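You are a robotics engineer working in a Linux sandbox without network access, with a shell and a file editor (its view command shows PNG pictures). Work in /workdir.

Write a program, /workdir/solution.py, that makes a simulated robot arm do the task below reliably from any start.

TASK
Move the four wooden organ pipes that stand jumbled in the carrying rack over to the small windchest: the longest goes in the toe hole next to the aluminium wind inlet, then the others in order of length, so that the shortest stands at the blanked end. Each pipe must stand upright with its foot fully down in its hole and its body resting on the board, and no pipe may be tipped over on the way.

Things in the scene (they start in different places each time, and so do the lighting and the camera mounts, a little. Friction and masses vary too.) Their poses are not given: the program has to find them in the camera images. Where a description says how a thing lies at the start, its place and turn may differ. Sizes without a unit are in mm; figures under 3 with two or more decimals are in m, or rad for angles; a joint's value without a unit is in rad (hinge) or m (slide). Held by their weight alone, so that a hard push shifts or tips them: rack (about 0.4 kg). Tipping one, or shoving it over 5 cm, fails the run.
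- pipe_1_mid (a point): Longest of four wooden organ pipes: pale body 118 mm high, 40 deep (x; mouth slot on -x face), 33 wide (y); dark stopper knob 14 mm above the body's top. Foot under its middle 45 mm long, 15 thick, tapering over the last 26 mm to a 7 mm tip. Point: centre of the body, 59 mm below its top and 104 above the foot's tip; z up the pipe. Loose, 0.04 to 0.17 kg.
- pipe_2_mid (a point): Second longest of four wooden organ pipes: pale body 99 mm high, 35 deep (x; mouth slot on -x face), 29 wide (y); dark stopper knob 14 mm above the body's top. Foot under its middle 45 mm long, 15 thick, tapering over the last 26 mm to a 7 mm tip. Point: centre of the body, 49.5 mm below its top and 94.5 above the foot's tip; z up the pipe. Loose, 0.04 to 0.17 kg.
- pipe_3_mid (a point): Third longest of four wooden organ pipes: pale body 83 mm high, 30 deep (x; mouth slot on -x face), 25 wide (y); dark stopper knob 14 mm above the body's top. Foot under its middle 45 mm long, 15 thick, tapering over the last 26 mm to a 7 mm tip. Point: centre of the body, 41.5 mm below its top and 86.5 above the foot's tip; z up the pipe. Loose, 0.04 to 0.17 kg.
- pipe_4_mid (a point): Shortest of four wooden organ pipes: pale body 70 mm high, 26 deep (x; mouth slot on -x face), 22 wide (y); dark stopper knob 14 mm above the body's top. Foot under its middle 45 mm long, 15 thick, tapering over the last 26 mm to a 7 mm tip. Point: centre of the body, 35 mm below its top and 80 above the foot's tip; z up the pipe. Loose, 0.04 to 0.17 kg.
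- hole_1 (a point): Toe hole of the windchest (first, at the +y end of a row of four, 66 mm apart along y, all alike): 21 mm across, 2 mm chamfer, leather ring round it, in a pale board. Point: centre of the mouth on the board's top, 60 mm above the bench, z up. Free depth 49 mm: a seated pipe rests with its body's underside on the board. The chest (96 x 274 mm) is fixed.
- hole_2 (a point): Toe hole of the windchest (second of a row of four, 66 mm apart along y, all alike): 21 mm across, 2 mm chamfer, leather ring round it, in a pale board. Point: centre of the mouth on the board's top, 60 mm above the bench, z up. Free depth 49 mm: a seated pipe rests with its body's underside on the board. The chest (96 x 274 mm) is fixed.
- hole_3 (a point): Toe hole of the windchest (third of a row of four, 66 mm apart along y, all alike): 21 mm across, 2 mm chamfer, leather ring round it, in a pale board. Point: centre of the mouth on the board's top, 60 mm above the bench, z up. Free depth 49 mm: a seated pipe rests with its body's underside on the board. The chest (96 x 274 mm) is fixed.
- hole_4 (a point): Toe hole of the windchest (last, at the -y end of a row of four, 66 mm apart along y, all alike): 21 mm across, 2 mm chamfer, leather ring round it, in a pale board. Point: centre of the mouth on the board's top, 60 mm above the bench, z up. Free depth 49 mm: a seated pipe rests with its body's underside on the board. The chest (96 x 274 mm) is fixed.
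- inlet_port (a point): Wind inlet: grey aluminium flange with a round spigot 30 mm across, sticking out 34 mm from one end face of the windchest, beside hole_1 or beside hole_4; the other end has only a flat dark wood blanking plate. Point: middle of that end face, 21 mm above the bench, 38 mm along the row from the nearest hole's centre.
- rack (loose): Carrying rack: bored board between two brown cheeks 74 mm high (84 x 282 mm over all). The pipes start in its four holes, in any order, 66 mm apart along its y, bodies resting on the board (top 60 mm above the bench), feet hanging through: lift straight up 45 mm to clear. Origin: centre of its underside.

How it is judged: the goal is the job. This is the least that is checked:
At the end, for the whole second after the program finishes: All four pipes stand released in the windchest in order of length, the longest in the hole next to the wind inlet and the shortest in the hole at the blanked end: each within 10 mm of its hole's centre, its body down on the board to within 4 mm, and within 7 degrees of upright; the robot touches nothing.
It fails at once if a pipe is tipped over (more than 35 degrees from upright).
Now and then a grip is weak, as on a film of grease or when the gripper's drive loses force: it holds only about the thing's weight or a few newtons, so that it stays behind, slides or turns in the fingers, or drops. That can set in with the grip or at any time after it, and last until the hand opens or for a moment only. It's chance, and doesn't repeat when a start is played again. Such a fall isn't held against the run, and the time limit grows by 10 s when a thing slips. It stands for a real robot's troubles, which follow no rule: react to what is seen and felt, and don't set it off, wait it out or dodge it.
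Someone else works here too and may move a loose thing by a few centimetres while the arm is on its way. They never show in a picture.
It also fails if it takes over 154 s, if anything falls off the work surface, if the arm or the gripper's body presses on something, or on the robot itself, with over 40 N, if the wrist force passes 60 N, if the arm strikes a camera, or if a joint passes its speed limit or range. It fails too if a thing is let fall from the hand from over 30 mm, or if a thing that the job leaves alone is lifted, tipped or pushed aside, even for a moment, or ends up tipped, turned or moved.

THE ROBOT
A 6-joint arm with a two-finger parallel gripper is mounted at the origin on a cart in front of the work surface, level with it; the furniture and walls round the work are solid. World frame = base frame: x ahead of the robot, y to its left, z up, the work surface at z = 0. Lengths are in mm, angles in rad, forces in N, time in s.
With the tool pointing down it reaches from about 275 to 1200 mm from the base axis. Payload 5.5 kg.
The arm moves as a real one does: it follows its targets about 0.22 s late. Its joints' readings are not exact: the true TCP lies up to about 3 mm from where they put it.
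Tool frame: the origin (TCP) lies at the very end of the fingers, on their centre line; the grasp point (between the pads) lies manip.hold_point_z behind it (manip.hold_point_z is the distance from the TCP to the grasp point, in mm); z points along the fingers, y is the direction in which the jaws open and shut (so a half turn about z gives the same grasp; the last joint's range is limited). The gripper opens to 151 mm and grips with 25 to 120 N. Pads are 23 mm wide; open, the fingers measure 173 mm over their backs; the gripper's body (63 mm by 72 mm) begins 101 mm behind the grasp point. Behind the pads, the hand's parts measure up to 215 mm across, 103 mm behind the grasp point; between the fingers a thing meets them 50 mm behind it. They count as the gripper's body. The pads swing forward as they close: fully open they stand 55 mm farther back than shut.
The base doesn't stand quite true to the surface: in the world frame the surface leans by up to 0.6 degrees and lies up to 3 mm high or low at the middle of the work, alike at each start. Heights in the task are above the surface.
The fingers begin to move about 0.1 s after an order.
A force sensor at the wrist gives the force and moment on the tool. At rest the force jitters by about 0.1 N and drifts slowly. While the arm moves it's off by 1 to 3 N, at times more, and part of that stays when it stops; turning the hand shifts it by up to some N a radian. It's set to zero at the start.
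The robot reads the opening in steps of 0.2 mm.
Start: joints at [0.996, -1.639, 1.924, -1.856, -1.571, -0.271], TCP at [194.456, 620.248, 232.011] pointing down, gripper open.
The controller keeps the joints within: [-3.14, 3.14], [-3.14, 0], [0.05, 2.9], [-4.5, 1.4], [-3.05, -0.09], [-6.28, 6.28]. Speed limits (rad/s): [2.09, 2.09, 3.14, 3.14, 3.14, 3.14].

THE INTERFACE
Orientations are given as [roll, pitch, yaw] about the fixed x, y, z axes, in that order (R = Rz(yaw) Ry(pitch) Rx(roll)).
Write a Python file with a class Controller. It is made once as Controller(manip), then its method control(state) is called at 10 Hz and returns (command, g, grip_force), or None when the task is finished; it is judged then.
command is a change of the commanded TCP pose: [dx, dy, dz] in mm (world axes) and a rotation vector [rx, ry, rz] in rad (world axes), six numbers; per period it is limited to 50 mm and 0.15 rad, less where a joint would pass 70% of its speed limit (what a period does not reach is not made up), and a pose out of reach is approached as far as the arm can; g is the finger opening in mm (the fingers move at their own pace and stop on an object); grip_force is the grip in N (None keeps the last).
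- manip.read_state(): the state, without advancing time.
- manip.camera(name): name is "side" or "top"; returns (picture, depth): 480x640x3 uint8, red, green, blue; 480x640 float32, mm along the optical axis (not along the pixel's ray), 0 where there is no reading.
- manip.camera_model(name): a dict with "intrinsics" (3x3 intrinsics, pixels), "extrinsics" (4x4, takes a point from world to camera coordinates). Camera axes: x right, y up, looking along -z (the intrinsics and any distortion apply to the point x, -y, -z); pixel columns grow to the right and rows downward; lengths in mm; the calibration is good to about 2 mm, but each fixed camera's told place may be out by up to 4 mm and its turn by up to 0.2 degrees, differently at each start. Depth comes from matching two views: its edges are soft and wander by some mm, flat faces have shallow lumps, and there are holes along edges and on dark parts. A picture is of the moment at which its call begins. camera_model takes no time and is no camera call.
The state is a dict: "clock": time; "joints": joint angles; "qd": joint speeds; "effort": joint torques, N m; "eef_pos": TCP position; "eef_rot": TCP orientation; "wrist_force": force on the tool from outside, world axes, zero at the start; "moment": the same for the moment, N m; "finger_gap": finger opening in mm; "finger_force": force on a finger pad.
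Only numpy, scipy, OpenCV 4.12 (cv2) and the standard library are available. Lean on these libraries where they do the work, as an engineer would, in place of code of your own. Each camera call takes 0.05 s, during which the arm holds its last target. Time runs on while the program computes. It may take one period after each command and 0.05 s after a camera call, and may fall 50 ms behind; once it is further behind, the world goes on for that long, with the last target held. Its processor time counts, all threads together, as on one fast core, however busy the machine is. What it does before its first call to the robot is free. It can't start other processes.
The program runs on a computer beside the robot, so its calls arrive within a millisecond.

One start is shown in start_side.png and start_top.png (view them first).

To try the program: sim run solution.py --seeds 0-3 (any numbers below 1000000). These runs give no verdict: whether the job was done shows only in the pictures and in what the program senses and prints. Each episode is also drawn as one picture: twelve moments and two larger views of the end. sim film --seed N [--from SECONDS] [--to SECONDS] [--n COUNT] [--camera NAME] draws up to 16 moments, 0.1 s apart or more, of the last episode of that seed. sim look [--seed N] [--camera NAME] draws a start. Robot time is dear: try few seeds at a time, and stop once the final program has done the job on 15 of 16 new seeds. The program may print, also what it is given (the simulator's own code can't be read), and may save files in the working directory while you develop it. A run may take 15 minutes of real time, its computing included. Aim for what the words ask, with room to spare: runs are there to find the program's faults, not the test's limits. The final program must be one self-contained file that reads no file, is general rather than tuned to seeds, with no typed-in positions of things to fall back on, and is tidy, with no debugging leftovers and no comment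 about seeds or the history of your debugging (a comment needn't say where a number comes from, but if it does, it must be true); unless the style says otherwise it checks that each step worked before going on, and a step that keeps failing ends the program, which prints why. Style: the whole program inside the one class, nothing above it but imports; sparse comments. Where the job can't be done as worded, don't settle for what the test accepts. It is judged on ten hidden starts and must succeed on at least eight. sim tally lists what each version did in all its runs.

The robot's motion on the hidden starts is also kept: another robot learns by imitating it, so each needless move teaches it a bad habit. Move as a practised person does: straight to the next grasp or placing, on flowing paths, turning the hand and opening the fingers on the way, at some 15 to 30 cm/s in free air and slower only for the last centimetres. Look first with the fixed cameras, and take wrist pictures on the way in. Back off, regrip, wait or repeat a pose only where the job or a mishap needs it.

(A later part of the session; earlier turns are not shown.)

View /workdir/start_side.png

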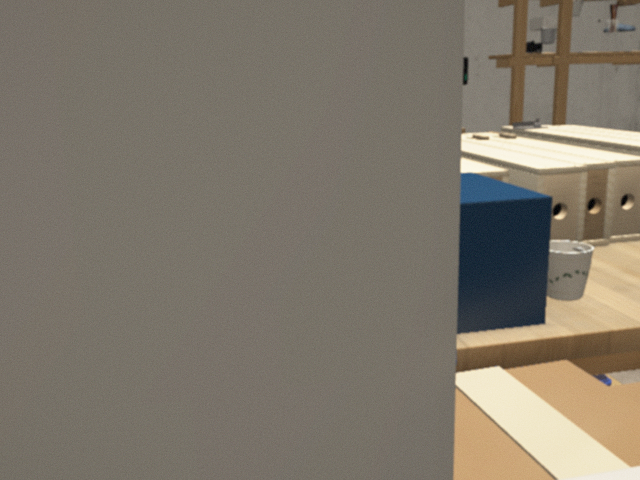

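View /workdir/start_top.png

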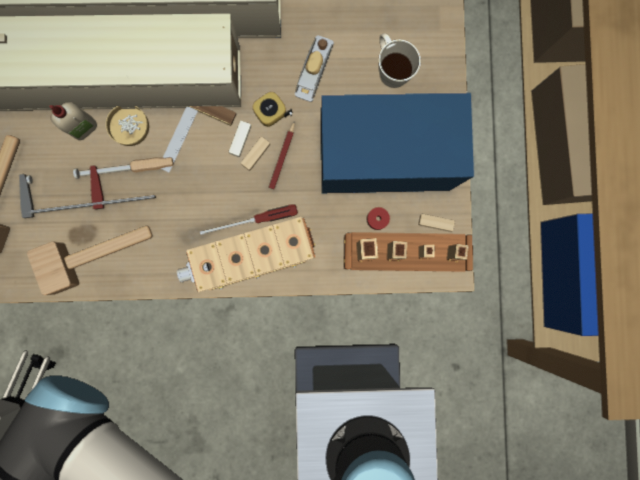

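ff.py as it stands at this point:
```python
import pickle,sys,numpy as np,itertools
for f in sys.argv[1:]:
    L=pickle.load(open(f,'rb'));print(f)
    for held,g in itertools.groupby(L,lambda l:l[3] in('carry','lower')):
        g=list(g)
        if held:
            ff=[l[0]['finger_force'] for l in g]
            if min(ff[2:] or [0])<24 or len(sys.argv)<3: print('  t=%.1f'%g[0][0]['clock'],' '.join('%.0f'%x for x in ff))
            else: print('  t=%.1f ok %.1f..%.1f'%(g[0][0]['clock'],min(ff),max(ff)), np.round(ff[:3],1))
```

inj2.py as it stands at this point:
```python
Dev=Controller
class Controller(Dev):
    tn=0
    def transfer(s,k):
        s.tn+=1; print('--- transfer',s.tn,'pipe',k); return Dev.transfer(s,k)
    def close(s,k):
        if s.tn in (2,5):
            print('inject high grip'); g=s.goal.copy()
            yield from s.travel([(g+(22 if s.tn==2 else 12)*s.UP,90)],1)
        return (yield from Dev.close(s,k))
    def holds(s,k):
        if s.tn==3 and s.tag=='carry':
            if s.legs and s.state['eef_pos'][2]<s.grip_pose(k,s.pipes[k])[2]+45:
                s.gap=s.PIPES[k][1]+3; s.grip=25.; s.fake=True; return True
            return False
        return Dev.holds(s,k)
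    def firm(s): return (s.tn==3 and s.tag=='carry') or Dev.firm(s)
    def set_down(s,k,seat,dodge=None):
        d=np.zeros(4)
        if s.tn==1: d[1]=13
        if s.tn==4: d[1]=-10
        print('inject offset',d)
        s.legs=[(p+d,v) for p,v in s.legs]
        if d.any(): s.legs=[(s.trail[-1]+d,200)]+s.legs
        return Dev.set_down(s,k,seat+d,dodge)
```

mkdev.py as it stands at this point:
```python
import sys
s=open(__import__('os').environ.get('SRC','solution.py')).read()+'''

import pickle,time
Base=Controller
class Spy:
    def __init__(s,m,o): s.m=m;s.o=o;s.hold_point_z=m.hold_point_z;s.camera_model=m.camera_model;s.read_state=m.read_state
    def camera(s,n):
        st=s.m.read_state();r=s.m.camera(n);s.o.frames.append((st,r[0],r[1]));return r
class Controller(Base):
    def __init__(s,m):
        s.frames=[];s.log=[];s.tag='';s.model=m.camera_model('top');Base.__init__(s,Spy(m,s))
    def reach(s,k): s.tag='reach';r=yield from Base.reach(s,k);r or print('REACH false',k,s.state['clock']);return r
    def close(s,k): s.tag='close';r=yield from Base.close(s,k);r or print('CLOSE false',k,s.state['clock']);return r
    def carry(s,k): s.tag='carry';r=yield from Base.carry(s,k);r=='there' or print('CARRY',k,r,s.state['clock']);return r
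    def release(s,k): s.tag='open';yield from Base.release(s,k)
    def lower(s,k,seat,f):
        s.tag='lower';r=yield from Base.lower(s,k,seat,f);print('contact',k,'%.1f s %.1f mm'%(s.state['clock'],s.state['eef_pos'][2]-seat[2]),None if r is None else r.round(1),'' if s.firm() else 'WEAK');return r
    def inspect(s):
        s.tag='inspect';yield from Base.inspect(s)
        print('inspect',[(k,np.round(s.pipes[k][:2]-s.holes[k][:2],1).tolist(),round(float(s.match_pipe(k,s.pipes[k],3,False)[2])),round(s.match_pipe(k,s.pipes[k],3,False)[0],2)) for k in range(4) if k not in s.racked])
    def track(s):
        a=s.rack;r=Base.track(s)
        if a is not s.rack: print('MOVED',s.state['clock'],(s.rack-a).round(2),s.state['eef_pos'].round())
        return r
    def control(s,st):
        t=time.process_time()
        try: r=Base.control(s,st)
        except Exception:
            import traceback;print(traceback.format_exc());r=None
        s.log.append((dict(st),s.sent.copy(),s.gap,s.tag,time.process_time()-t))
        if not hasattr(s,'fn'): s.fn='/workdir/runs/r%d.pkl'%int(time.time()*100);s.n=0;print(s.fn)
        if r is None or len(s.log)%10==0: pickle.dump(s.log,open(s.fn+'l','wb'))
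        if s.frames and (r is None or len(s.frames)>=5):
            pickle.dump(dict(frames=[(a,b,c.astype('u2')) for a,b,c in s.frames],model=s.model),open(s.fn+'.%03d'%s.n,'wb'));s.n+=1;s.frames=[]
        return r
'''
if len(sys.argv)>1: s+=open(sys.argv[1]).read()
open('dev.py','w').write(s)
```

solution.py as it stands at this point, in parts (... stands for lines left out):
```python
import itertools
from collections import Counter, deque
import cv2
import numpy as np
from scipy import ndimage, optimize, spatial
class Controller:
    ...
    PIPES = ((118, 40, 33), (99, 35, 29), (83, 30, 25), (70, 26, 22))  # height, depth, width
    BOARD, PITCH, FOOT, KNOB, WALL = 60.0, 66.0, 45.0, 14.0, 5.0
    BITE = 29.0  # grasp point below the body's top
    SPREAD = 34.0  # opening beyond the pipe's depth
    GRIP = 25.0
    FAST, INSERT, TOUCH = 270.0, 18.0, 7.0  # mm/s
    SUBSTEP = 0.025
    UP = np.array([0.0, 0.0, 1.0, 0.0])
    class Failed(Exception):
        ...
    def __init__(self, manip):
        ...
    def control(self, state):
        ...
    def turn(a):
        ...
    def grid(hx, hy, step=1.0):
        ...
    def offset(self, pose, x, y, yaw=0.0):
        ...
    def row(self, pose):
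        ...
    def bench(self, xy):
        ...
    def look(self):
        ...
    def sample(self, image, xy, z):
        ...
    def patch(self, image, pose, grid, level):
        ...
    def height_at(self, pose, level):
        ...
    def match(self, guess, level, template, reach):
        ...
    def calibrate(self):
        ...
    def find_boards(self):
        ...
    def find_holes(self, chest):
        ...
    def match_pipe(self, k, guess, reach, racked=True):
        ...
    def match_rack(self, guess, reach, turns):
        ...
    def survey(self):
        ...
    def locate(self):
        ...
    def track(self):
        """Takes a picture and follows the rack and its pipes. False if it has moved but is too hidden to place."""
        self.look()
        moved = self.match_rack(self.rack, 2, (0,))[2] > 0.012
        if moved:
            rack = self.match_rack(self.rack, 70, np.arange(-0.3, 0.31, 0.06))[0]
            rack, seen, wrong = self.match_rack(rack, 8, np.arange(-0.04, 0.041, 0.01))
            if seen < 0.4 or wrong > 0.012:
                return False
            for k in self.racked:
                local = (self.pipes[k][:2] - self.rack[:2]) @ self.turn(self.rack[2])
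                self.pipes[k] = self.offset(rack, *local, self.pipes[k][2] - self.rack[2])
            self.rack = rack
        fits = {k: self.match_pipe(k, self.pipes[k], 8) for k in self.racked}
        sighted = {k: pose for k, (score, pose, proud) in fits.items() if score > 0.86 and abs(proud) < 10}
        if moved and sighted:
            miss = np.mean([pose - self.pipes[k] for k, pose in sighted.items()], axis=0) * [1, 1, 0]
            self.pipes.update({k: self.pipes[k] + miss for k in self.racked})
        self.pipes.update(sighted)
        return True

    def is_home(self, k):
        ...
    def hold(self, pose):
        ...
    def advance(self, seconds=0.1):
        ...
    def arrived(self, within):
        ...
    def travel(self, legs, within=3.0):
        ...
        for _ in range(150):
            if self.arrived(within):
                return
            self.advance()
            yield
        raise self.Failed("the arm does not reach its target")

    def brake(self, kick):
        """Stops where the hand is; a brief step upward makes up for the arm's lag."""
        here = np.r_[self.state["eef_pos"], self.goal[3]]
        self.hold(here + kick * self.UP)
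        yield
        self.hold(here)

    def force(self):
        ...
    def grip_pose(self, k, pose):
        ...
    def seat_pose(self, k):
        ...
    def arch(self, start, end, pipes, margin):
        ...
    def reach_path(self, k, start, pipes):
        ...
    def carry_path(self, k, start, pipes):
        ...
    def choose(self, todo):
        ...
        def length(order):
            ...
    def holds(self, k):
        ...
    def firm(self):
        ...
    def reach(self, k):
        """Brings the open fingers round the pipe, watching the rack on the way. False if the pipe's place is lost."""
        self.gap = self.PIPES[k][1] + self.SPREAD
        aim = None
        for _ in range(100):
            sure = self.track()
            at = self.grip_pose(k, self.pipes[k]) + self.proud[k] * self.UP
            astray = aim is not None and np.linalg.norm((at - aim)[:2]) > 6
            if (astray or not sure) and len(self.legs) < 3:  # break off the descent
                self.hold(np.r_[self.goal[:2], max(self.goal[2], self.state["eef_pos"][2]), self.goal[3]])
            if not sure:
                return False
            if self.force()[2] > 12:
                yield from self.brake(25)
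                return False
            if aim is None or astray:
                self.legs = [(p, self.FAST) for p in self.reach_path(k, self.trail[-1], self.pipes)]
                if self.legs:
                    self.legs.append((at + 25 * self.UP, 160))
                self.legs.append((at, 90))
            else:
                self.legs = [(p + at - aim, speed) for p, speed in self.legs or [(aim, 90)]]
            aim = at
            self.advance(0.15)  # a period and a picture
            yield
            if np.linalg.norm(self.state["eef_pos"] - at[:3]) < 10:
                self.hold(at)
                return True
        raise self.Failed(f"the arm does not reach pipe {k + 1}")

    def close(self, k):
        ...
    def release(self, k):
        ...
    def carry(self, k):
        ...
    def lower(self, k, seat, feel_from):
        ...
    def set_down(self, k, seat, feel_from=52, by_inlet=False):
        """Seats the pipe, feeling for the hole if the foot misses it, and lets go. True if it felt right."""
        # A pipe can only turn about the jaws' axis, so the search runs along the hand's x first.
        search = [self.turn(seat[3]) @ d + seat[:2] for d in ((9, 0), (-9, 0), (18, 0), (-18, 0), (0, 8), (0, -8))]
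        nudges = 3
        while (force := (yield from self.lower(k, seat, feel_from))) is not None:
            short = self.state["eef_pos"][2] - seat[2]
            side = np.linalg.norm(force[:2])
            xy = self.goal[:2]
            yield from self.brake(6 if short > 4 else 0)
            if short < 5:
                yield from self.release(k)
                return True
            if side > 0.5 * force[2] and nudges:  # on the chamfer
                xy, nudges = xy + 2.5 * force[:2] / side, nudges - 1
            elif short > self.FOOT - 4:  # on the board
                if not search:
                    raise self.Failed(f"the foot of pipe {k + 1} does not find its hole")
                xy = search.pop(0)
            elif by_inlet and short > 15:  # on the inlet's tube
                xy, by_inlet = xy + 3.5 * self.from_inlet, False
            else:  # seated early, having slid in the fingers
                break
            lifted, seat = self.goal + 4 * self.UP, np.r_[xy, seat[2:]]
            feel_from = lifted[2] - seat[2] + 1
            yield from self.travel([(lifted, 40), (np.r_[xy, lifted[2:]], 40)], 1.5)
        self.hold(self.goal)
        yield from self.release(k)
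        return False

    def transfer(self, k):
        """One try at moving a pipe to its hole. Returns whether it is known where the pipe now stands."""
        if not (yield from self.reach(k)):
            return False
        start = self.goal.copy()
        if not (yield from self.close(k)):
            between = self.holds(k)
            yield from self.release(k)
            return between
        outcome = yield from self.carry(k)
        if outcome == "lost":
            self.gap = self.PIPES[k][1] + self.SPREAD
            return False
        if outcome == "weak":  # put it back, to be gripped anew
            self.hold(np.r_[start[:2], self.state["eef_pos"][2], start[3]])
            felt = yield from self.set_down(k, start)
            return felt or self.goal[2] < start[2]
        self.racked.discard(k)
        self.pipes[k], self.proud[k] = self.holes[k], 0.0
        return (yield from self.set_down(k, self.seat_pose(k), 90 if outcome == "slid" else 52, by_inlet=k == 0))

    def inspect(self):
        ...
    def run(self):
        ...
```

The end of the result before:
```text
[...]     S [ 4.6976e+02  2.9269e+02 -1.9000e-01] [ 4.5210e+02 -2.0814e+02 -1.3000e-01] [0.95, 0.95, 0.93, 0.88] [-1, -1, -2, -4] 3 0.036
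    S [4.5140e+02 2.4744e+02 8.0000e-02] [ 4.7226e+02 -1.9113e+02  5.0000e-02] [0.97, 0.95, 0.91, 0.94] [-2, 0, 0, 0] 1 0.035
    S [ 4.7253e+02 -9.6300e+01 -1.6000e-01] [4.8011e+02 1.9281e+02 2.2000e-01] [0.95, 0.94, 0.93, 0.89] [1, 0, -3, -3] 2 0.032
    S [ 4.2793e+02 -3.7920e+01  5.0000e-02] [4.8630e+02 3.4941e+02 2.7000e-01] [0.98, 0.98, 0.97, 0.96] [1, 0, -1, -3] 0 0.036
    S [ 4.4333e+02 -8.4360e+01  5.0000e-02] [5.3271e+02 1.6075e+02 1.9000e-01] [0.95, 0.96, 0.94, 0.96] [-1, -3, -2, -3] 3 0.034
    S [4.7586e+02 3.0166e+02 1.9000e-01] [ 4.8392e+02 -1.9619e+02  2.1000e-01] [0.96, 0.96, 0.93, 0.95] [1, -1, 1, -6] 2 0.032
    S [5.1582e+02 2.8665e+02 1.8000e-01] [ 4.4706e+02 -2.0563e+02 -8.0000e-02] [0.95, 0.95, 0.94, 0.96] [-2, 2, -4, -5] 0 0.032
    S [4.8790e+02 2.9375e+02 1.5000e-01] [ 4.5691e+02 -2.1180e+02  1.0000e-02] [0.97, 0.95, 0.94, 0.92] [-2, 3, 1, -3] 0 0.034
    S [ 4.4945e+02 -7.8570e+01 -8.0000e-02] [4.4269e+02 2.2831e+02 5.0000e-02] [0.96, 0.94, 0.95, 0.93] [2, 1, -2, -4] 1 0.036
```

```bash
cd /workdir; rm runs/*; python3 mkdev.py; sim run dev.py --seeds 200-207 | grep -v drawn
```

```text
seed 200: ran (41.23 s, 0.08 s of it while the program computed)
  peaks (forces smoothed over 0.04 s; joint_speed as a share of its limit): {'wrist_N': 19.29, 'joint_speed': 0.35}
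  printed:
    /workdir/runs/r179922174402.pkl
    contact 1 10.4 s 1.1 mm [-3.3 -0.6 12.9] 
    contact 2 19.9 s 1.5 mm [-1.4  0.5  6.8] 
    contact 3 28.0 s 0.9 mm [-2.5  0.3 10.3] 
    contact 0 38.1 s 2.0 mm [-4.5 -1.2 15.3] 
    inspect [(0, [1.0, -2.3], 1, 0.93), (1, [1.3, 0.6], 0, 0.93), (2, [0.7, -0.1], -3, 0.91), (3, [0.0, -0.5], -5, 0.88)]
    All four pipes stand in the windchest.
seed 201: ran (44.03 s, 0.08 s of it while the program computed)
  peaks (forces smoothed over 0.04 s; joint_speed as a share of its limit): {'wrist_N': 13.11, 'joint_speed': 0.34}
  printed:
    /workdir/runs/r179922174424.pkl
    contact 3 9.2 s 0.7 mm [-1.6  0.3  6.2] 
    contact 2 18.0 s 0.8 mm [-1.9  0.2  7.1] 
    CARRY 0 weak 21.8833
    contact 0 22.7 s 0.3 mm [-0.9  0.2  2. ] WEAK
    contact 0 30.1 s 0.1 mm [-1.6 -0.5  6.5] 
    contact 1 40.9 s 0.9 mm [-0.5 -0.   3.2] 
    inspect [(0, [0.5, -2.6], 3, 0.9), (1, [0.6, -1.0], 0, 0.91), (2, [0.6, -0.4], -2, 0.87), (3, [0.2, -0.1], -2, 0.81)]
    All four pipes stand in the windchest.
seed 202: ran (41.88 s, 0.08 s of it while the program computed)
  peaks (forces smoothed over 0.04 s; joint_speed as a share of its limit): {'wrist_N': 16.21, 'joint_speed': 0.34}
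  printed:
    /workdir/runs/r179922174435.pkl
    contact 2 10.8 s 0.3 mm [-2.9 -0.8 11.1] 
    contact 1 19.6 s 0.2 mm [-2.3 -0.7  8.2] 
    contact 0 29.3 s 0.6 mm [-0.6  0.4  4.6] 
    contact 3 38.6 s 0.7 mm [-1.2 -0.8  6. ] 
    inspect [(0, [-0.2, 3.5], 1, 0.86), (1, [0.4, 1.3], 2, 0.89), (2, [0.7, 1.3], -2, 0.87), (3, [0.0, 1.3], -3, 0.87)]
    All four pipes stand in the windchest.
seed 203: ran (42.15 s, 0.1 s of it while the program computed)
  peaks (forces smoothed over 0.04 s; joint_speed as a share of its limit): {'wrist_N': 17.69, 'joint_speed': 0.35}
  printed:
    /workdir/runs/r179922174411.pkl
    contact 3 9.3 s -0.0 mm [-1.3  0.5  5.7] 
    contact 0 18.6 s -0.4 mm [-3.2 -1.7 11.1] 
    contact 1 28.6 s 0.1 mm [-1.7 -0.2  7.3] 
    contact 2 38.8 s 0.4 mm [-3.3 -0.6 12.6] 
    inspect [(0, [0.3, -2.3], 1, 0.92), (1, [-0.0, 0.9], -1, 0.91), (2, [0.3, 0.4], 2, 0.89), (3, [-0.3, -0.0], -4, 0.9)]
    All four pipes stand in the windchest.
seed 204: ran (40.82 s, 0.07 s of it while the program computed)
  peaks (forces smoothed over 0.04 s; joint_speed as a share of its limit): {'wrist_N': 27.77, 'joint_speed': 0.33}
  printed:
    /workdir/runs/r179922182293.pkl
    contact 0 9.8 s 1.5 mm [-0.4  1.4  5.3] 
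    contact 2 19.6 s 1.8 mm [-4.7  0.1 14.5] 
    contact 3 27.9 s 1.6 mm [-4.  0. 11.] 
    contact 1 37.5 s 4.0 mm [-6.2 -0.9 21.4] 
    inspect [(0, [1.2, -2.8], 2, 0.91), (1, [0.8, -1.9], -3, 0.94), (2, [0.5, -1.3], -1, 0.9), (3, [-0.1, -0.8], -5, 0.88)]
    All four pipes stand in the windchest.
seed 205: ran (42.4 s, 0.1 s of it while the program computed)
  peaks (forces smoothed over 0.04 s; joint_speed as a share of its limit): {'wrist_N': 18.7, 'joint_speed': 0.35}
  printed:
    /workdir/runs/r179922182899.pkl
    contact 0 10.9 s 0.4 mm [-3.3  0.  12.1] 
    contact 1 19.9 s 0.7 mm [ 0.1 -0.1  1.3] 
    contact 3 29.2 s 0.8 mm [-0.9  0.7  6.8] 
    contact 2 39.0 s 1.1 mm [-3.8 -0.2 12.9] 
    inspect [(0, [1.1, -2.7], -2, 0.94), (1, [0.2, 0.2], 3, 0.93), (2, [0.4, -0.5], -1, 0.89), (3, [-0.0, -0.3], -3, 0.9)]
    All four pipes stand in the windchest.
seed 206: ran (41.83 s, 0.07 s of it while the program computed)
  peaks (forces smoothed over 0.04 s; joint_speed as a share of its limit): {'wrist_N': 17.19, 'joint_speed': 0.33}
  printed:
    /workdir/runs/r179922185787.pkl
    contact 0 9.1 s -0.5 mm [-1.8  1.9  8.2] 
    contact 1 18.1 s -0.3 mm [-2.9 -0.4 12. ] 
    contact 2 27.9 s -0.3 mm [-1.7  0.9 10.1] 
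    contact 3 38.4 s -0.4 mm [-1.6  0.2  9.9] 
    inspect [(0, [-1.2, 3.2], -2, 0.94), (1, [-0.2, 0.3], 1, 0.91), (2, [-0.5, -0.5], -3, 0.89), (3, [-0.9, -0.1], 0, 0.87)]
    All four pipes stand in the windchest.
seed 207: ran (42.53 s, 0.08 s of it while the program computed)
  peaks (forces smoothed over 0.04 s; joint_speed as a share of its limit): {'wrist_N': 15.63, 'joint_speed': 0.34}
  printed:
    /workdir/runs/r179922186099.pkl
    contact 0 9.2 s 0.2 mm [-2.6  2.  10. ] 
    contact 1 18.2 s 0.1 mm [-2.  -0.1  8. ] 
    contact 2 28.1 s 0.2 mm [-2.2 -0.   9.2] 
    contact 3 38.9 s 0.4 mm [-2.9 -0.9 11.1] 
    inspect [(0, [2.4, 3.6], 1, 0.92), (1, [2.1, 0.4], 1, 0.92), (2, [2.2, 0.2], -1, 0.89), (3, [2.0, 0.5], -2, 0.82)]
    All four pipes stand in the windchest.
8 run
```

```bash
cd /workdir; python3 ff.py runs/r179922182293.pkll runs/r179922174424.pkll | cut -c1-220; python3 - <<'E'
import pickle,numpy as np,cv2
im=np.full((900,1600,3),255,'u1')
L=pickle.load(open('runs/r179922174402.pkll','rb'))
t=np.array([l[0]['clock'] for l in L]);P=np.array([l[0]['eef_pos'] for l in L]);v=np.linalg.norm(np.diff(P,axis=0),axis=1)/np.diff(t)
cv2.polylines(im,[np.c_[t[1:]*38,880-v].astype('i4')],0,(0,0,0),1);print(v.max(),max(l[4] for l in L[1:]))
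for a,b,l in zip(P,P[1:],L): cv2.line(im,(int(1100-a[1]*1.7),int(640-a[2]*1.7)),(int(1100-b[1]*1.7),int(640-b[2]*1.7)),(255,0,0) if l[3] in('reach','inspect') else (0,0,255),1)
cv2.imwrite('m.png',im)
E
ls pics | grep _20[0-7]
```

View /workdir/m.png

```text
runs/r179922182293.pkll
  t=4.1 ok 25.3..26.0 [25.5 25.3 25.3]
  t=13.7 ok 24.8..27.0 [24.9 24.8 25. ]
  t=22.7 ok 24.8..26.3 [25.3 25.  24.8]
  t=31.3 27 27 25 25 25 25 25 25 25 25 25 25 25 25 25 25 25 25 25 25 25 25 25 25 25 25 25 25 25 25 25 25 25 25 25 25 25 25 25 25 25 25 25 25 25 25 25 25 25 25 25 25 13 33 33 33 33 33 33 33 33 33 35
runs/r179922174424.pkll
  t=4.0 ok 24.8..25.6 [25.4 25.2 24.8]
  t=12.1 ok 24.9..26.2 [25.7 25.5 24.9]
  t=21.6 26 25 26 16 15 15 15 15 15 15 15 15
  t=23.5 ok 25.5..26.4 [25.9 25.6 25.5]
  t=34.3 ok 25.1..26.0 [26.  25.8 25.1]
269.9269276942851 0.039030220999999976
film_68_200.png
film_68_201.png
film_68_202.png
film_68_203.png
film_68_204.png
film_68_205.png
film_68_206.png
film_68_207.png
```

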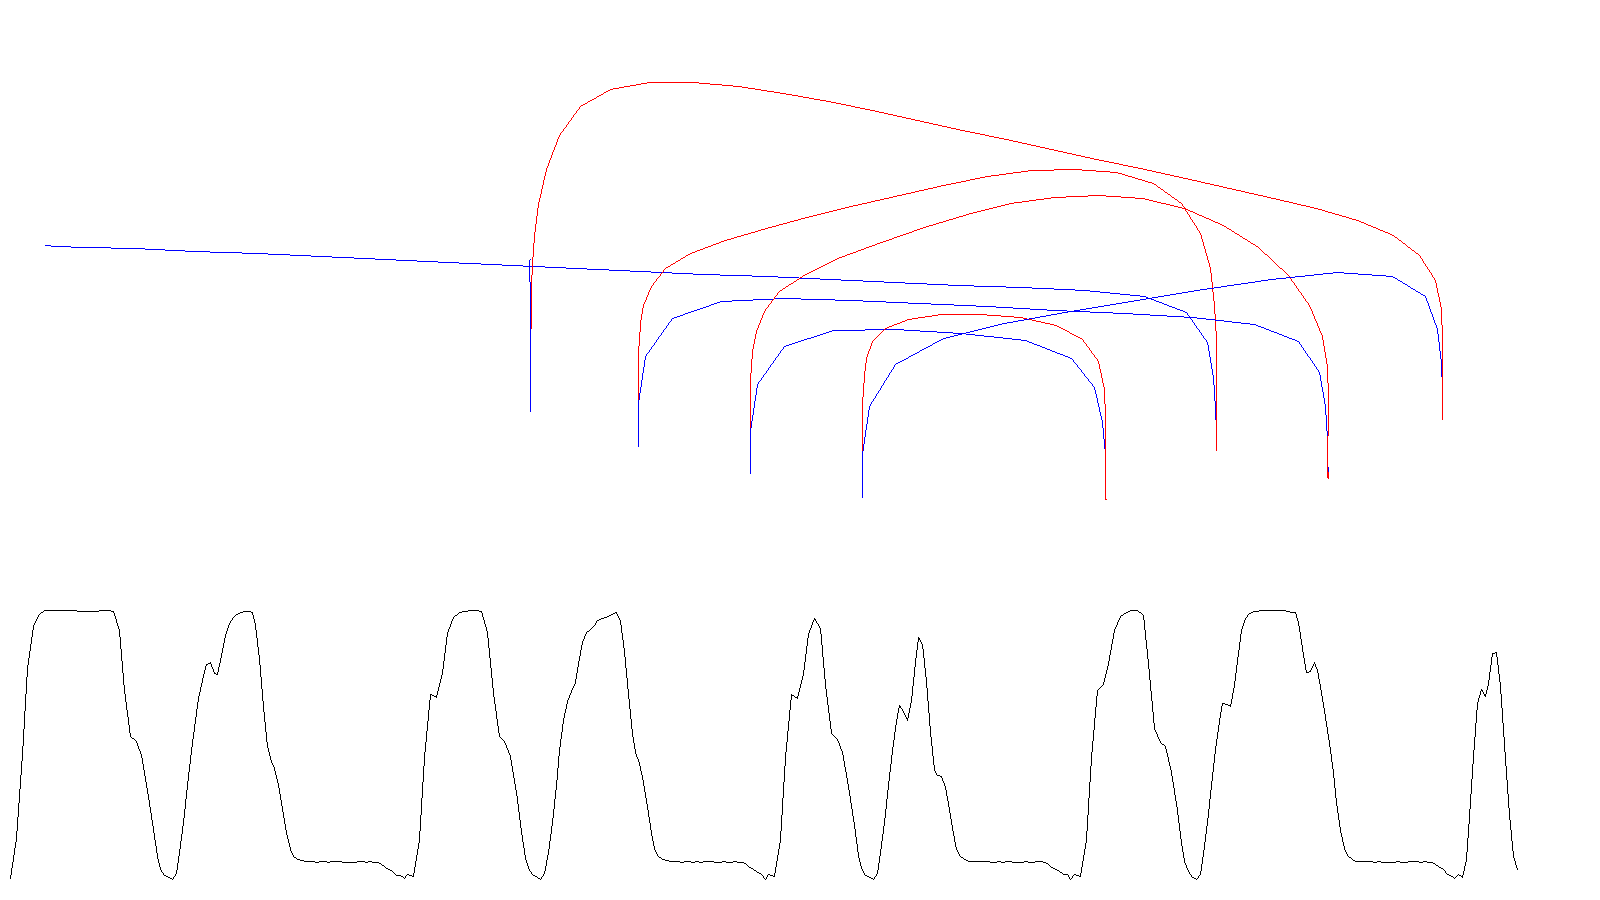

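```bash
cd /workdir; python3 - <<'E'
s=open('solution.py').read()
s=s.replace('''    def brake(self, kick):''','''    def sink_no_further(self):
        self.hold(np.r_[self.goal[:2], max(self.goal[2], self.state["eef_pos"][2]), self.goal[3]])

    def brake(self, kick):''')
s=s.replace('''len(self.legs) < 3:  # break off the descent
                self.hold(np.r_[self.goal[:2], max(self.goal[2], self.state["eef_pos"][2]), self.goal[3]])
''','''len(self.legs) < 3:
                self.sink_no_further()
''').replace("        self.hold(self.goal)\n","        self.sink_no_further()\n")
s=s.replace('''            self.hold(np.r_[start[:2], self.state["eef_pos"][2], start[3]])
''','''            coasts_to = (2 * self.state["eef_pos"][2] + self.goal[2]) / 3
            self.hold(np.r_[start[:2], coasts_to, start[3]])
''')
s=s.replace('''            if seen < 0.4 or wrong''','''            moved = np.abs(np.subtract(self.row(rack), self.row(self.rack))[:, :2]).max() > 4
        if moved:
            if seen < 0.4 or wrong''')
open('solution.py','w').write(s)
s=open('inj2.py').read()
s=s.replace("seat,dodge=None","seat,*a,**kw").replace("seat+d,dodge)","seat+d,*a,**kw)").replace("s.grip=25.; ","").replace("if d.any(): s.legs=[(s.trail[-1]+d,200)]+s.legs","if d.any(): yield from s.travel([(s.trail[-1]+d,200)])").replace("return Dev.set_down(s,k,seat+d,*a,**kw)","return (yield from Dev.set_down(s,k,seat+d,*a,**kw))")
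s+='''    def track(s):
        if s.tag=='reach':
            d=np.linalg.norm(s.state['eef_pos'][:2]-s.rack[:2])
            if (s.tn==1 and d<200 or s.tn==5 and d<130) and getattr(s,'did',0)!=s.tn:
                s.did=s.tn;sh=np.array([-20,25,0.]);s.rack=s.rack+sh;print('inject shift',s.state['clock'])
                for k in s.racked: s.pipes[k]=s.pipes[k]+sh
        return Dev.track(s)
'''
open('inj2.py','w').write(s)
E
rm runs/*; python3 mkdev.py inj2.py; sim run dev.py --seeds 9,11 | grep -v drawn; cat solution.py
```

```text
seed 9: ran (56.28 s, 0.12 s of it while the program computed)
  peaks (forces smoothed over 0.04 s; joint_speed as a share of its limit): {'wrist_N': 21.8, 'joint_speed': 0.39}
  printed:
    --- transfer 1 pipe 3
    /workdir/runs/r179922201497.pkl
    inject shift 1.475
    MOVED 1.475 [ 20.78 -24.66   0.  ] [387. 456. 194.]
    inject offset [ 0. 13.  0.  0.]
    contact 3 7.2 s 46.0 mm [-2.3  0.4 12.9] 
    contact 3 8.7 s 46.1 mm [-2.8  0.4 15. ] 
    contact 3 13.2 s 1.0 mm [-2.  -2.3  6.5] 
    --- transfer 2 pipe 2
    inject high grip
    inject offset [0. 0. 0. 0.]
    contact 2 21.4 s 22.2 mm [-4.9 -0.4 16.9] 
    inspect [(2, [-1.1, -1.5], -1, 0.89), (3, [1.8, 0.8], -2, 0.82)]
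    --- transfer 3 pipe 0
    CARRY 0 lost 26.525
    inspect [(2, [-1.1, -1.5], -1, 0.89), (3, [1.8, 0.8], -1, 0.82)]
    --- transfer 4 pipe 0
    inject offset [  0. -10.   0.   0.]
    contact 0 35.3 s 20.5 mm [1.9 4.7 7.3] 
    contact 0 38.0 s 0.2 mm [-3.5  3.2 11.3] 
    --- transfer 5 pipe 1
    inject shift 40.575
    REACH false 1 40.575
    MOVED 41.625 [ 18.82 -25.02   0.  ] [352. 309. 226.]
    inspect [(0, [-1.5, -0.4], 2, 0.94), (2, [-1.1, -1.5], 0, 0.89), (3, [1.8, 0.8], -3, 0.82)]
    --- transfer 6 pipe 1
    CARRY 1 weak 43.975
    inject offset [0. 0. 0. 0.]
    contact 1 45.3 s -3.3 mm [0.6 0.1 1.5] WEAK
    --- transfer 7 pipe 1
    inject offset [0. 0. 0. 0.]
    contact 1 52.9 s -1.0 mm [-2.5  0.8 10.9] 
    inspect [(0, [-1.5, -0.4], 0, 0.94), (1, [-0.5, -2.4], 0, 0.94), (2, [-1.1, -1.5], 1, 0.89), (3, [1.8, 0.8], 0, 0.82)]
    All four pipes stand in the windchest.
seed 11: ran (53.88 s, 0.08 s of it while the program computed)
  peaks (forces smoothed over 0.04 s; joint_speed as a share of its limit): {'wrist_N': 25.13, 'joint_speed': 0.36}
  printed:
    --- transfer 1 pipe 2
    /workdir/runs/r179922201496.pkl
    inject shift 2.5333
    MOVED 2.5333 [ 19.24 -24.45   0.  ] [380. 115. 200.]
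    CARRY 2 weak 4.6333
    inject offset [ 0. 13.  0.  0.]
    contact 2 6.7 s -4.7 mm None WEAK
    --- transfer 2 pipe 2
    inject high grip
    inject offset [0. 0. 0. 0.]
    contact 2 14.5 s 22.3 mm [-2.3 -0.6 12.6] 
    inspect [(2, [1.2, 1.0], 2, 0.87)]
    --- transfer 3 pipe 1
    CARRY 1 lost 19.7333
    inspect [(2, [1.2, 1.1], 3, 0.87)]
    --- transfer 4 pipe 1
    inject offset [  0. -10.   0.   0.]
    contact 1 25.9 s 44.6 mm [-3.  -0.2 17.9] 
    contact 1 30.1 s 0.3 mm [-2.   0.1  6.9] 
    --- transfer 5 pipe 0
    inject shift 31.9333
    REACH false 0 31.9333
    MOVED 32.9833 [ 2.122e+01 -2.469e+01  2.000e-02] [326. -65. 222.]
    inspect [(1, [3.3, -0.1], 3, 0.88), (2, [1.2, 1.0], 2, 0.87)]
    --- transfer 6 pipe 0
    inject offset [0. 0. 0. 0.]
    contact 0 40.9 s 1.4 mm [-2.3 -2.6  6.1] 
    --- transfer 7 pipe 3
    inject offset [0. 0. 0. 0.]
    contact 3 50.3 s 0.4 mm [-3.  -0.9 12.6] 
    inspect [(0, [2.0, 2.0], 2, 0.89), (1, [3.3, -0.2], 2, 0.88), (2, [1.2, 1.0], 3, 0.87), (3, [1.9, 1.4], -1, 0.86)]
    All four pipes stand in the windchest.
2 run
import itertools
from collections import Counter, deque

import cv2
import numpy as np
from scipy import ndimage, optimize, spatial


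class Controller:
    """Moves the pipes from the rack to the windchest, guided by the top camera and the wrist force.

    Things have poses (x, y, yaw); the hand, always pointing down, has (x, y, z, yaw).
    """

    PIPES = ((118, 40, 33), (99, 35, 29), (83, 30, 25), (70, 26, 22))  # height, depth, width
    BOARD, PITCH, FOOT, KNOB, WALL = 60.0, 66.0, 45.0, 14.0, 5.0
    BITE = 29.0  # grasp point below the body's top
    SPREAD = 34.0  # opening beyond the pipe's depth
    GRIP = 25.0
    FAST, INSERT, TOUCH = 270.0, 18.0, 7.0  # mm/s
    SUBSTEP = 0.025
    UP = np.array([0.0, 0.0, 1.0, 0.0])

    class Failed(Exception):
        pass

    def __init__(self, manip):
        self.manip = manip
        model = manip.camera_model("top")
        self.K = K = model["intrinsics"]
        pose = np.linalg.inv(model["extrinsics"])
        self.axes, self.eye = pose[:3, :3], pose[:3, 3].copy()
        v, u = np.mgrid[:480, :640]
        rays = np.dstack([(u - K[0, 2]) / K[0, 0], (K[1, 2] - v) / K[1, 1], -np.ones(u.shape)])
        self.rays = (rays @ self.axes.T).astype(np.float32)
        self.plane = np.zeros(3)
        self.state = manip.read_state()
        self.sent = np.r_[self.state["eef_pos"], self.state["eef_rot"][2]]
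        self.hold(self.sent)
        self.gap = self.state["finger_gap"]
        self.zero = np.zeros(3)
        self.job = self.run()

    def control(self, state):
        self.state = state
        try:
            next(self.job)
        except StopIteration:
            return None
        except self.Failed as why:
            print("Stopped:", why)
            return None
        step = self.goal - self.sent
        step /= max(1.0, np.linalg.norm(step[:3]) / 45.0, abs(step[3]) / 0.14)
        self.sent = self.sent + step
        return np.r_[step[:3], 0.0, 0.0, step[3]], self.gap, self.GRIP

    # Seeing

    @staticmethod
    def turn(a):
        return np.array([[np.cos(a), -np.sin(a)], [np.sin(a), np.cos(a)]])

    @staticmethod
    def grid(hx, hy, step=1.0):
        return np.dstack(np.meshgrid(np.arange(-hx, hx + 0.1, step), np.arange(-hy, hy + 0.1, step)))

    def offset(self, pose, x, y, yaw=0.0):
        return np.r_[pose[:2] + self.turn(pose[2]) @ [x, y], pose[2] + yaw]

    def row(self, pose):
        return [self.offset(pose, 0, (n - 1.5) * self.PITCH) for n in range(4)]

    def bench(self, xy):
        return xy[..., :2] @ self.plane[:2] + self.plane[2]

    def look(self):
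        rgb, depth = self.manip.camera("top")
        self.grey = cv2.cvtColor(rgb, cv2.COLOR_RGB2GRAY).astype(np.float32)
        self.cloud = self.rays * np.where(depth > 0, depth, np.nan)[..., None] + self.eye.astype(np.float32)
        self.height = (self.cloud[..., 2] - self.bench(self.cloud)).astype(np.float32)

    def sample(self, image, xy, z):
        c = (np.dstack([xy, np.broadcast_to(z, xy.shape[:2])]) - self.eye) @ self.axes
        u = self.K[0, 2] - self.K[0, 0] * c[..., 0] / c[..., 2]
        v = self.K[1, 2] + self.K[1, 1] * c[..., 1] / c[..., 2]
        return cv2.remap(image, u.astype(np.float32), v.astype(np.float32), cv2.INTER_LINEAR,
                         borderMode=cv2.BORDER_REPLICATE)

    def patch(self, image, pose, grid, level):
        """The image as it falls on a grid laid round a pose, at a level above the bench."""
        xy = grid @ self.turn(pose[2]).T + pose[:2]
        return self.sample(image, xy, self.bench(xy) + level)

    def height_at(self, pose, level):
        heights = self.patch(self.height, pose, self.grid(7, 7), level)
        return np.nanmedian(heights) if np.isfinite(heights).any() else np.nan

    def match(self, guess, level, template, reach):
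        hy, hx = np.array(template.shape) // 2
        view = self.patch(self.grey, guess, self.grid(hx + reach, hy + reach), level)
        at = cv2.minMaxLoc(cv2.matchTemplate(view, template, cv2.TM_CCOEFF_NORMED))[3]
        warp = np.float32([[1, 0, at[0]], [0, 1, at[1]]])
        try:
            score, warp = cv2.findTransformECC(template, view, warp, cv2.MOTION_EUCLIDEAN, (3, 30, 1e-4), None, 3)
        except cv2.error:
            return 0.0, guess
        shift = warp @ [hx, hy, 1] - [hx + reach, hy + reach]
        return score, self.offset(guess, *shift, np.arctan2(warp[1, 0], warp[0, 0]))

    def calibrate(self):
        """Corrects the camera's place by the robot's own round foot, and fits the bench's plane."""
        angles, radii = np.radians(np.arange(-70, 71, 2)), np.arange(75, 120, 0.25)
        spokes = np.c_[np.cos(angles), np.sin(angles)]
        profiles = self.sample(self.grey, spokes[:, None] * radii[:, None], 0.0)
        rim = spokes * radii[ndimage.gaussian_filter1d(profiles, 4, order=1).argmax(1), None]
        circle = optimize.least_squares(lambda c: np.linalg.norm(rim - c[:2], axis=1) - c[2], [0, 0, radii.mean()],
                                        loss="soft_l1", f_scale=0.5)
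        shift = np.zeros(3)
        if np.median(abs(circle.fun)) < 1 and np.hypot(*circle.x[:2]) < 15:
            shift[:2] = circle.x[:2]
        x, y, z = np.moveaxis(self.cloud, -1, 0)
        plate = z[(abs(np.hypot(x, y) - circle.x[2] - 25) < 15) & (x > 0) & (abs(z) < 20)]
        if len(plate) > 100:
            shift[2] = np.median(plate)
        self.eye -= shift
        self.cloud -= shift.astype(np.float32)
        points = self.cloud[::3, ::3].reshape(-1, 3)
        points = points[(points[:, 0] > 300) & (np.linalg.norm(points[:, :2] - self.eye[:2], axis=1) < 400)]
        for band in (15, 8, 5, 5):
            flat = points[abs(points[:, 2] - self.bench(points)) < band]
            self.plane = np.linalg.lstsq(np.c_[flat[:, :2], np.ones(len(flat))], flat[:, 2], rcond=None)[0]
        self.height = (self.cloud[..., 2] - self.bench(self.cloud)).astype(np.float32)

    def find_boards(self):
        """Yields the rough pose of each raised board of the right size, and whether pipes stand on it."""
        raised = ((self.height > 48) & (self.height < 200)).astype(np.uint8)
        raised = cv2.morphologyEx(raised, cv2.MORPH_CLOSE, np.ones((3, 3)))
        raised = cv2.morphologyEx(raised, cv2.MORPH_OPEN, np.ones((5, 5)))
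        labels, _ = ndimage.label(ndimage.binary_fill_holes(raised))
        for n, box in enumerate(ndimage.find_objects(labels), 1):
            part = labels[box] == n
            heights = self.height[box][part]
            level = abs(heights - self.BOARD) < 18
            if level.sum() < 1500:
                continue
            centre, size, angle = cv2.minAreaRect(self.cloud[box][part][level, :2])
            if 75 < min(size) < 125 and 255 < max(size) < 320:
                yaw = np.radians(angle + (90 if size[0] > size[1] else 0))
                yield np.r_[centre, (yaw + np.pi / 2) % np.pi - np.pi / 2], (heights > 100).sum() > 50

    def find_holes(self, chest):
        """The toe holes, beginning at the inlet."""
        ends = [self.height_at(self.offset(chest, 0, y), 34) for y in (-157, 157)]
        side = 1 if ends[0] > ends[1] else -1
        # The inlet's tube shows through its hole, so the row is fitted to the other three.
        g = self.grid(18, 84)
        radius = np.hypot(g[..., 0], (g[..., 1] + self.PITCH / 2) % self.PITCH - self.PITCH / 2)
        template = cv2.GaussianBlur((radius > 11).astype(np.float32), (0, 0), 1.5)
        score, third = self.match(self.row(chest)[::side][2], self.BOARD, template, 14)
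        if score < 0.7 or not abs(ends[0] - ends[1]) > 10:
            raise self.Failed("the toe holes or the wind inlet cannot be made out")
        return [self.offset(third, 0, side * (n - 2) * self.PITCH) for n in range(4)]

    def match_pipe(self, k, guess, reach, racked=True):
        """Fits the pale rim round a pipe's dark stopper. Returns the score, the pose and the height above its seat."""
        tall, deep, wide = self.PIPES[k]
        g = abs(self.grid(deep // 2 + 3, wide // 2 + 3))
        inside = np.minimum(deep / 2 - g[..., 0], wide / 2 - g[..., 1]) + 0.5
        board = 0.4 if racked else 0.7
        template = board + (1 - board) * np.clip(inside, 0, 1) - np.clip(inside - self.WALL, 0, 1)
        top = self.BOARD + tall
        score, pose = self.match(guess, top, cv2.GaussianBlur(template.astype(np.float32), (0, 0), 1.7), reach)
        proud = self.height_at(pose, top) - top - self.KNOB / 3  # the depth blurs the knob into the top
        return (score if -14 < proud < 40 else 0.0), pose, proud

    def match_rack(self, guess, reach, turns):
        """Fits the rack's outline to the heights, leaving out what the pipes and the arm hide.

        Returns the pose, the share of the rack that is seen there, and the share that contradicts it.
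        """
        hidden = cv2.dilate((self.height > 215).astype(np.uint8), np.ones((7, 7)))
        hidden |= cv2.dilate((self.height > 90).astype(np.uint8), np.ones((3, 3)))
        raised = np.nan_to_num(np.clip((self.height - 33) / 20, -1, 1)) * ((hidden == 0) & ~self.chest_pixels)
        g = abs(self.grid(60, 160, 2))
        edge = np.minimum(42 - g[..., 0], 141 - g[..., 1])
        inner = np.clip(edge / 2 + 0.5, 0, 1).astype(np.float32)
        solid = (g[..., 0] > 18) | (g[..., 1] > 117)  # not the row of holes
        window = self.grid(60 + reach, 160 + reach, 2)
        fits = []
        for turn in turns:
            view = self.patch(raised, guess + [0, 0, turn], window, self.BOARD)
            agree = (cv2.matchTemplate(np.maximum(view, 0), 2 * inner - 1, cv2.TM_CCORR)
                     + cv2.matchTemplate(np.minimum(view, 0), 2 * inner * solid, cv2.TM_CCORR))
            _, score, _, (u, v) = cv2.minMaxLoc(agree)
            fits.append((score, self.offset(guess + [0, 0, turn], 2 * u - reach, 2 * v - reach)))
        pose = max(fits, key=lambda fit: fit[0])[1]
        view = self.patch(raised, pose, self.grid(60, 160, 2), self.BOARD)
        wrong = (view[solid & (edge > 4)] < -0.5).sum() + (view[edge < -5] > 0.5).sum()
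        return pose, (view[edge > 0] > 0.5).mean(), wrong / inner.sum()

    def survey(self):
        self.look()
        self.calibrate()
        boards = list(self.find_boards())
        racks, chests = [p for p, full in boards if full], [p for p, full in boards if not full]
        if len(racks) != 1 or len(chests) != 1:
            raise self.Failed("the rack or the windchest was not found")
        self.holes = self.find_holes(chests[0])
        self.from_inlet = (self.holes[1] - self.holes[0])[:2] / self.PITCH
        local = abs((self.cloud[..., :2] - chests[0][:2]) @ self.turn(chests[0][2]))
        self.chest_pixels = (local < [58, 175]).all(-1)
        self.rack = self.match_rack(racks[0], 10, (-0.02, -0.01, 0, 0.01, 0.02))[0]
        self.locate()

    def locate(self):
        """Finds which hole of the rack or the windchest each pipe stands in."""
        holes = self.row(self.rack) + self.holes
        taken = [n for n, hole in enumerate(holes) if 100 < self.height_at(hole, 2 * self.BOARD) < 240]
        if len(taken) < 4:
            raise self.Failed("a pipe stands neither in the rack nor in the windchest")
        fits = [[self.match_pipe(k, holes[n], 14, n < 4) for n in taken] for k in range(4)]
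        scores = np.array([[score - abs(proud) / 200 for score, _, proud in line] for line in fits])
        self.pipes, self.proud, self.racked = {}, {}, set()
        for k, column in enumerate(optimize.linear_sum_assignment(scores, maximize=True)[1]):
            score, self.pipes[k], proud = fits[k][column]
            if score < 0.65:
                raise self.Failed(f"pipe {k + 1} cannot be made out")
            self.proud[k] = proud if proud > 10 else 0.0
            if taken[column] < 4:
                self.racked.add(k)

    def track(self):
        """Takes a picture and follows the rack and its pipes. False if it has moved but is too hidden to place."""
        self.look()
        moved = self.match_rack(self.rack, 2, (0,))[2] > 0.012
        if moved:
            rack = self.match_rack(self.rack, 70, np.arange(-0.3, 0.31, 0.06))[0]
            rack, seen, wrong = self.match_rack(rack, 8, np.arange(-0.04, 0.041, 0.01))
            moved = np.abs(np.subtract(self.row(rack), self.row(self.rack))[:, :2]).max() > 4
        if moved:
            if seen < 0.4 or wrong > 0.012:
                return False
            for k in self.racked:
                local = (self.pipes[k][:2] - self.rack[:2]) @ self.turn(self.rack[2])
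                self.pipes[k] = self.offset(rack, *local, self.pipes[k][2] - self.rack[2])
            self.rack = rack
        fits = {k: self.match_pipe(k, self.pipes[k], 8) for k in self.racked}
        sighted = {k: pose for k, (score, pose, proud) in fits.items() if score > 0.86 and abs(proud) < 10}
        if moved and sighted:
            miss = np.mean([pose - self.pipes[k] for k, pose in sighted.items()], axis=0) * [1, 1, 0]
            self.pipes.update({k: self.pipes[k] + miss for k in self.racked})
        self.pipes.update(sighted)
        return True

    def is_home(self, k):
        return np.linalg.norm(self.pipes[k][:2] - self.holes[k][:2]) < 12 and not self.proud[k]

    # Moving

    def hold(self, pose):
        self.legs = []
        self.trail = deque([pose] * 14, maxlen=14)
        self.goal = pose.copy()

    def advance(self, seconds=0.1):
        """Runs along the legs (pose, speed); the goal is the mean of the trail, which rounds the corners."""
        for _ in range(round(seconds / self.SUBSTEP)):
            at, left = self.trail[-1], self.SUBSTEP
            while self.legs and left > 0:
                end, speed = self.legs[0]
                need = max(np.linalg.norm((end - at)[:3]) / speed, abs(end[3] - at[3]) / 0.9)
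                at = self.legs.pop(0)[0] if need <= left else at + (end - at) * left / need
                left -= need
            self.trail.append(at)
        self.goal = np.mean(self.trail, axis=0)

    def arrived(self, within):
        return not self.legs and np.linalg.norm(self.state["eef_pos"] - self.trail[-1][:3]) < within

    def travel(self, legs, within=3.0):
        self.legs = legs
        for _ in range(150):
            if self.arrived(within):
                return
            self.advance()
            yield
        raise self.Failed("the arm does not reach its target")

    def sink_no_further(self):
        self.hold(np.r_[self.goal[:2], max(self.goal[2], self.state["eef_pos"][2]), self.goal[3]])

    def brake(self, kick):
        """Stops where the hand is; a brief step upward makes up for the arm's lag."""
        here = np.r_[self.state["eef_pos"], self.goal[3]]
        self.hold(here + kick * self.UP)
        yield
        self.hold(here)

    def force(self):
        return self.state["wrist_force"] - self.zero

    def grip_pose(self, k, pose):
        z = self.bench(pose) + self.BOARD + self.PIPES[k][0] - self.BITE - self.manip.hold_point_z
        return np.r_[pose[:2], z, pose[2] + np.pi / 2]

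    def seat_pose(self, k):
        # The inlet's tube reaches in under the first hole, so that foot keeps to the far side.
        return self.grip_pose(k, self.holes[k] + np.r_[self.from_inlet * (2.5 if k == 0 else 0), 0])

    def arch(self, start, end, pipes, margin):
        """Corners of the taut path from start to end that stays a margin above the pipes on the way."""
        span = max(np.linalg.norm(end[:2] - start[:2]), 1e-6)
        along = (end[:2] - start[:2]) / span
        points = []
        for k, pipe in pipes.items():
            s = (pipe[:2] - start[:2]) @ along
            if np.linalg.norm(start[:2] + along * np.clip(s, 0, span) - pipe[:2]) < 55:
                z = self.bench(pipe) + self.BOARD + self.PIPES[k][0] + self.KNOB + margin
                points += [(np.clip((s + d) / span, 0, 1), z) for d in (-50, 50)]
        points = np.array([(0, start[2]), (1, end[2]), (0, 0), (1, 0)] + points)
        corners = sorted(tuple(points[n]) for n in spatial.ConvexHull(points).vertices if points[n, 1] > 0)
        corners.append((1, end[2]))
        return [(start + (end - start) * s) * (1 - self.UP) + z * self.UP for s, z in corners]

    def reach_path(self, k, start, pipes):
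        at = self.grip_pose(k, pipes[k])
        if np.linalg.norm((at - start)[:2]) < 6:
            return []
        return self.arch(start, at + 90 * self.UP, pipes, 30)

    def carry_path(self, k, start, pipes):
        hang = self.PIPES[k][0] + self.FOOT - self.BITE - self.manip.hold_point_z
        others = {j: pipe for j, pipe in pipes.items() if j != k}
        return self.arch(start + 110 * self.UP, self.seat_pose(k) + 110 * self.UP, others, hang + 40)

    def choose(self, todo):
        """The first pipe of the order with the shortest travel that always finds its hole free."""
        def length(order):
            pipes, path = dict(self.pipes), [self.goal]
            for k in order:
                if any(np.linalg.norm(pipes[j][:2] - self.holes[k][:2]) < 30 for j in pipes if j != k):
                    return np.inf
                at = self.grip_pose(k, pipes[k])
                path += self.reach_path(k, path[-1], pipes) + [at] + self.carry_path(k, at, pipes)
                path.append(self.seat_pose(k))
                pipes[k] = self.holes[k]
            return np.linalg.norm(np.diff(path, axis=0)[:, :3], axis=1).sum()

        return min(itertools.permutations(todo), key=length)[0]

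    # The job

    def holds(self, k):
        return abs(self.state["finger_gap"] - self.PIPES[k][1]) < 4

    def firm(self):
        return self.state["finger_force"] > 0.93 * self.GRIP

    def reach(self, k):
        """Brings the open fingers round the pipe, watching the rack on the way. False if the pipe's place is lost."""
        self.gap = self.PIPES[k][1] + self.SPREAD
        aim = None
        for _ in range(100):
            sure = self.track()
            at = self.grip_pose(k, self.pipes[k]) + self.proud[k] * self.UP
            astray = aim is not None and np.linalg.norm((at - aim)[:2]) > 6
            if (astray or not sure) and len(self.legs) < 3:
                self.sink_no_further()
            if not sure:
                return False
            if self.force()[2] > 12:
                yield from self.brake(25)
                return False
            if aim is None or astray:
                self.legs = [(p, self.FAST) for p in self.reach_path(k, self.trail[-1], self.pipes)]
                if self.legs:
                    self.legs.append((at + 25 * self.UP, 160))
                self.legs.append((at, 90))
            else:
                self.legs = [(p + at - aim, speed) for p, speed in self.legs or [(aim, 90)]]
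            aim = at
            self.advance(0.15)  # a period and a picture
            yield
            if np.linalg.norm(self.state["eef_pos"] - at[:3]) < 10:
                self.hold(at)
                return True
        raise self.Failed(f"the arm does not reach pipe {k + 1}")

    def close(self, k):
        self.gap = self.PIPES[k][1] - 8  # never so far as to catch the knob
        for n in range(12):
            yield
            if n == 1:  # the arm is still and the fingers do not touch yet
                self.zero = self.state["wrist_force"].copy()
            if self.holds(k) and self.firm():
                return True
        return False

    def release(self, k):
        self.gap = self.PIPES[k][1] + self.SPREAD
        for _ in range(20):
            if self.state["finger_gap"] > self.PIPES[k][1] + 8:
                return
            yield
        raise self.Failed("the fingers do not open")

    def carry(self, k):
        """Lifts the pipe and brings it over its hole.

        Returns "there", "slid" (there, but the grip let up for a while), "weak" (still over the start) or "lost".
        """
        start = self.goal.copy()
        top, *rest = self.carry_path(k, start - self.proud[k] * self.UP, self.pipes)
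        self.legs = [(start + 30 * self.UP, 120), (top, 200)] + [(p, self.FAST) for p in rest]
        self.legs.append((self.seat_pose(k) + 90 * self.UP, 140))
        weakened = False
        while self.legs:
            if not self.holds(k):
                return "lost"
            weakened |= not self.firm()
            if weakened and np.linalg.norm((self.goal - start)[:2]) < 12:
                return "weak"
            self.advance()
            yield
        return "slid" if weakened and self.firm() else "there"

    def lower(self, k, seat, feel_from):
        """Feeds the pipe down, yielding sideways, until it meets something. Returns the force, or None."""
        stages = ((feel_from, 140), (3, self.INSERT), (-6, self.TOUCH))
        self.legs = [(seat + z * self.UP, speed) for z, speed in stages if seat[2] + z < self.trail[-1][2]]
        for _ in range(150):
            if self.arrived(1.5) or not self.holds(k):
                return None
            force = self.force()
            side = np.linalg.norm(force[:2])
            slow = self.state["eef_pos"][2] < seat[2] + 3
            if force[2] > (1.2 if slow else 4) + min(0.5 * side, 4):
                return force
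            if side > 2.5:
                give = np.r_[force[:2] / side * min(0.06 * (side - 2), 0.8), 0, 0]
                self.legs = [(p + give, speed) for p, speed in self.legs]
                self.trail = deque((p + give for p in self.trail), maxlen=self.trail.maxlen)
            self.advance()
            yield
        raise self.Failed(f"pipe {k + 1} does not come down")

    def set_down(self, k, seat, feel_from=52, by_inlet=False):
        """Seats the pipe, feeling for the hole if the foot misses it, and lets go. True if it felt right."""
        # A pipe can only turn about the jaws' axis, so the search runs along the hand's x first.
        search = [self.turn(seat[3]) @ d + seat[:2] for d in ((9, 0), (-9, 0), (18, 0), (-18, 0), (0, 8), (0, -8))]
        nudges = 3
        while (force := (yield from self.lower(k, seat, feel_from))) is not None:
            short = self.state["eef_pos"][2] - seat[2]
            side = np.linalg.norm(force[:2])
            xy = self.goal[:2]
            yield from self.brake(6 if short > 4 else 0)
            if short < 5:
                yield from self.release(k)
                return True
            if side > 0.5 * force[2] and nudges:  # on the chamfer
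                xy, nudges = xy + 2.5 * force[:2] / side, nudges - 1
            elif short > self.FOOT - 4:  # on the board
                if not search:
                    raise self.Failed(f"the foot of pipe {k + 1} does not find its hole")
                xy = search.pop(0)
            elif by_inlet and short > 15:  # on the inlet's tube
                xy, by_inlet = xy + 3.5 * self.from_inlet, False
            else:  # seated early, having slid in the fingers
                break
            lifted, seat = self.goal + 4 * self.UP, np.r_[xy, seat[2:]]
            feel_from = lifted[2] - seat[2] + 1
            yield from self.travel([(lifted, 40), (np.r_[xy, lifted[2:]], 40)], 1.5)
        self.sink_no_further()
        yield from self.release(k)
        return False

    def transfer(self, k):
        """One try at moving a pipe to its hole. Returns whether it is known where the pipe now stands."""
        if not (yield from self.reach(k)):
            return False
        start = self.goal.copy()
        if not (yield from self.close(k)):
            between = self.holds(k)
            yield from self.release(k)
            return between
        outcome = yield from self.carry(k)
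        if outcome == "lost":
            self.gap = self.PIPES[k][1] + self.SPREAD
            return False
        if outcome == "weak":  # put it back, to be gripped anew
            coasts_to = (2 * self.state["eef_pos"][2] + self.goal[2]) / 3
            self.hold(np.r_[start[:2], coasts_to, start[3]])
            felt = yield from self.set_down(k, start)
            return felt or self.goal[2] < start[2]
        self.racked.discard(k)
        self.pipes[k], self.proud[k] = self.holes[k], 0.0
        return (yield from self.set_down(k, self.seat_pose(k), 90 if outcome == "slid" else 52, by_inlet=k == 0))

    def inspect(self):
        """Draws the hand back out of the camera's way and finds where each pipe stands."""
        here = self.trail[-1]
        front = min(hole[0] for hole in self.holes + self.row(self.rack))
        clear = max(here[2], self.bench(here) + self.BOARD + self.PIPES[0][0] + self.KNOB + 30)
        above = np.r_[here[:2], clear, here[3]]
        back = np.r_[max(front - 110, 310), above[1:]]
        yield from self.travel([(above, self.FAST), (back, self.FAST)], 15)
        if not self.track():
            raise self.Failed("the rack cannot be found again")
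        self.locate()

    def run(self):
        self.survey()
        tries = Counter()
        while todo := [k for k in range(4) if not self.is_home(k)]:
            k = self.choose(todo)
            tries[k] += 1
            if tries[k] > 5:
                raise self.Failed(f"pipe {k + 1} could not be seated in five tries")
            known = yield from self.transfer(k)
            if not known or all(self.is_home(j) for j in range(4)):
                yield from self.inspect()
        yield from self.travel([], 1.0)
        print("All four pipes stand in the windchest.")
```

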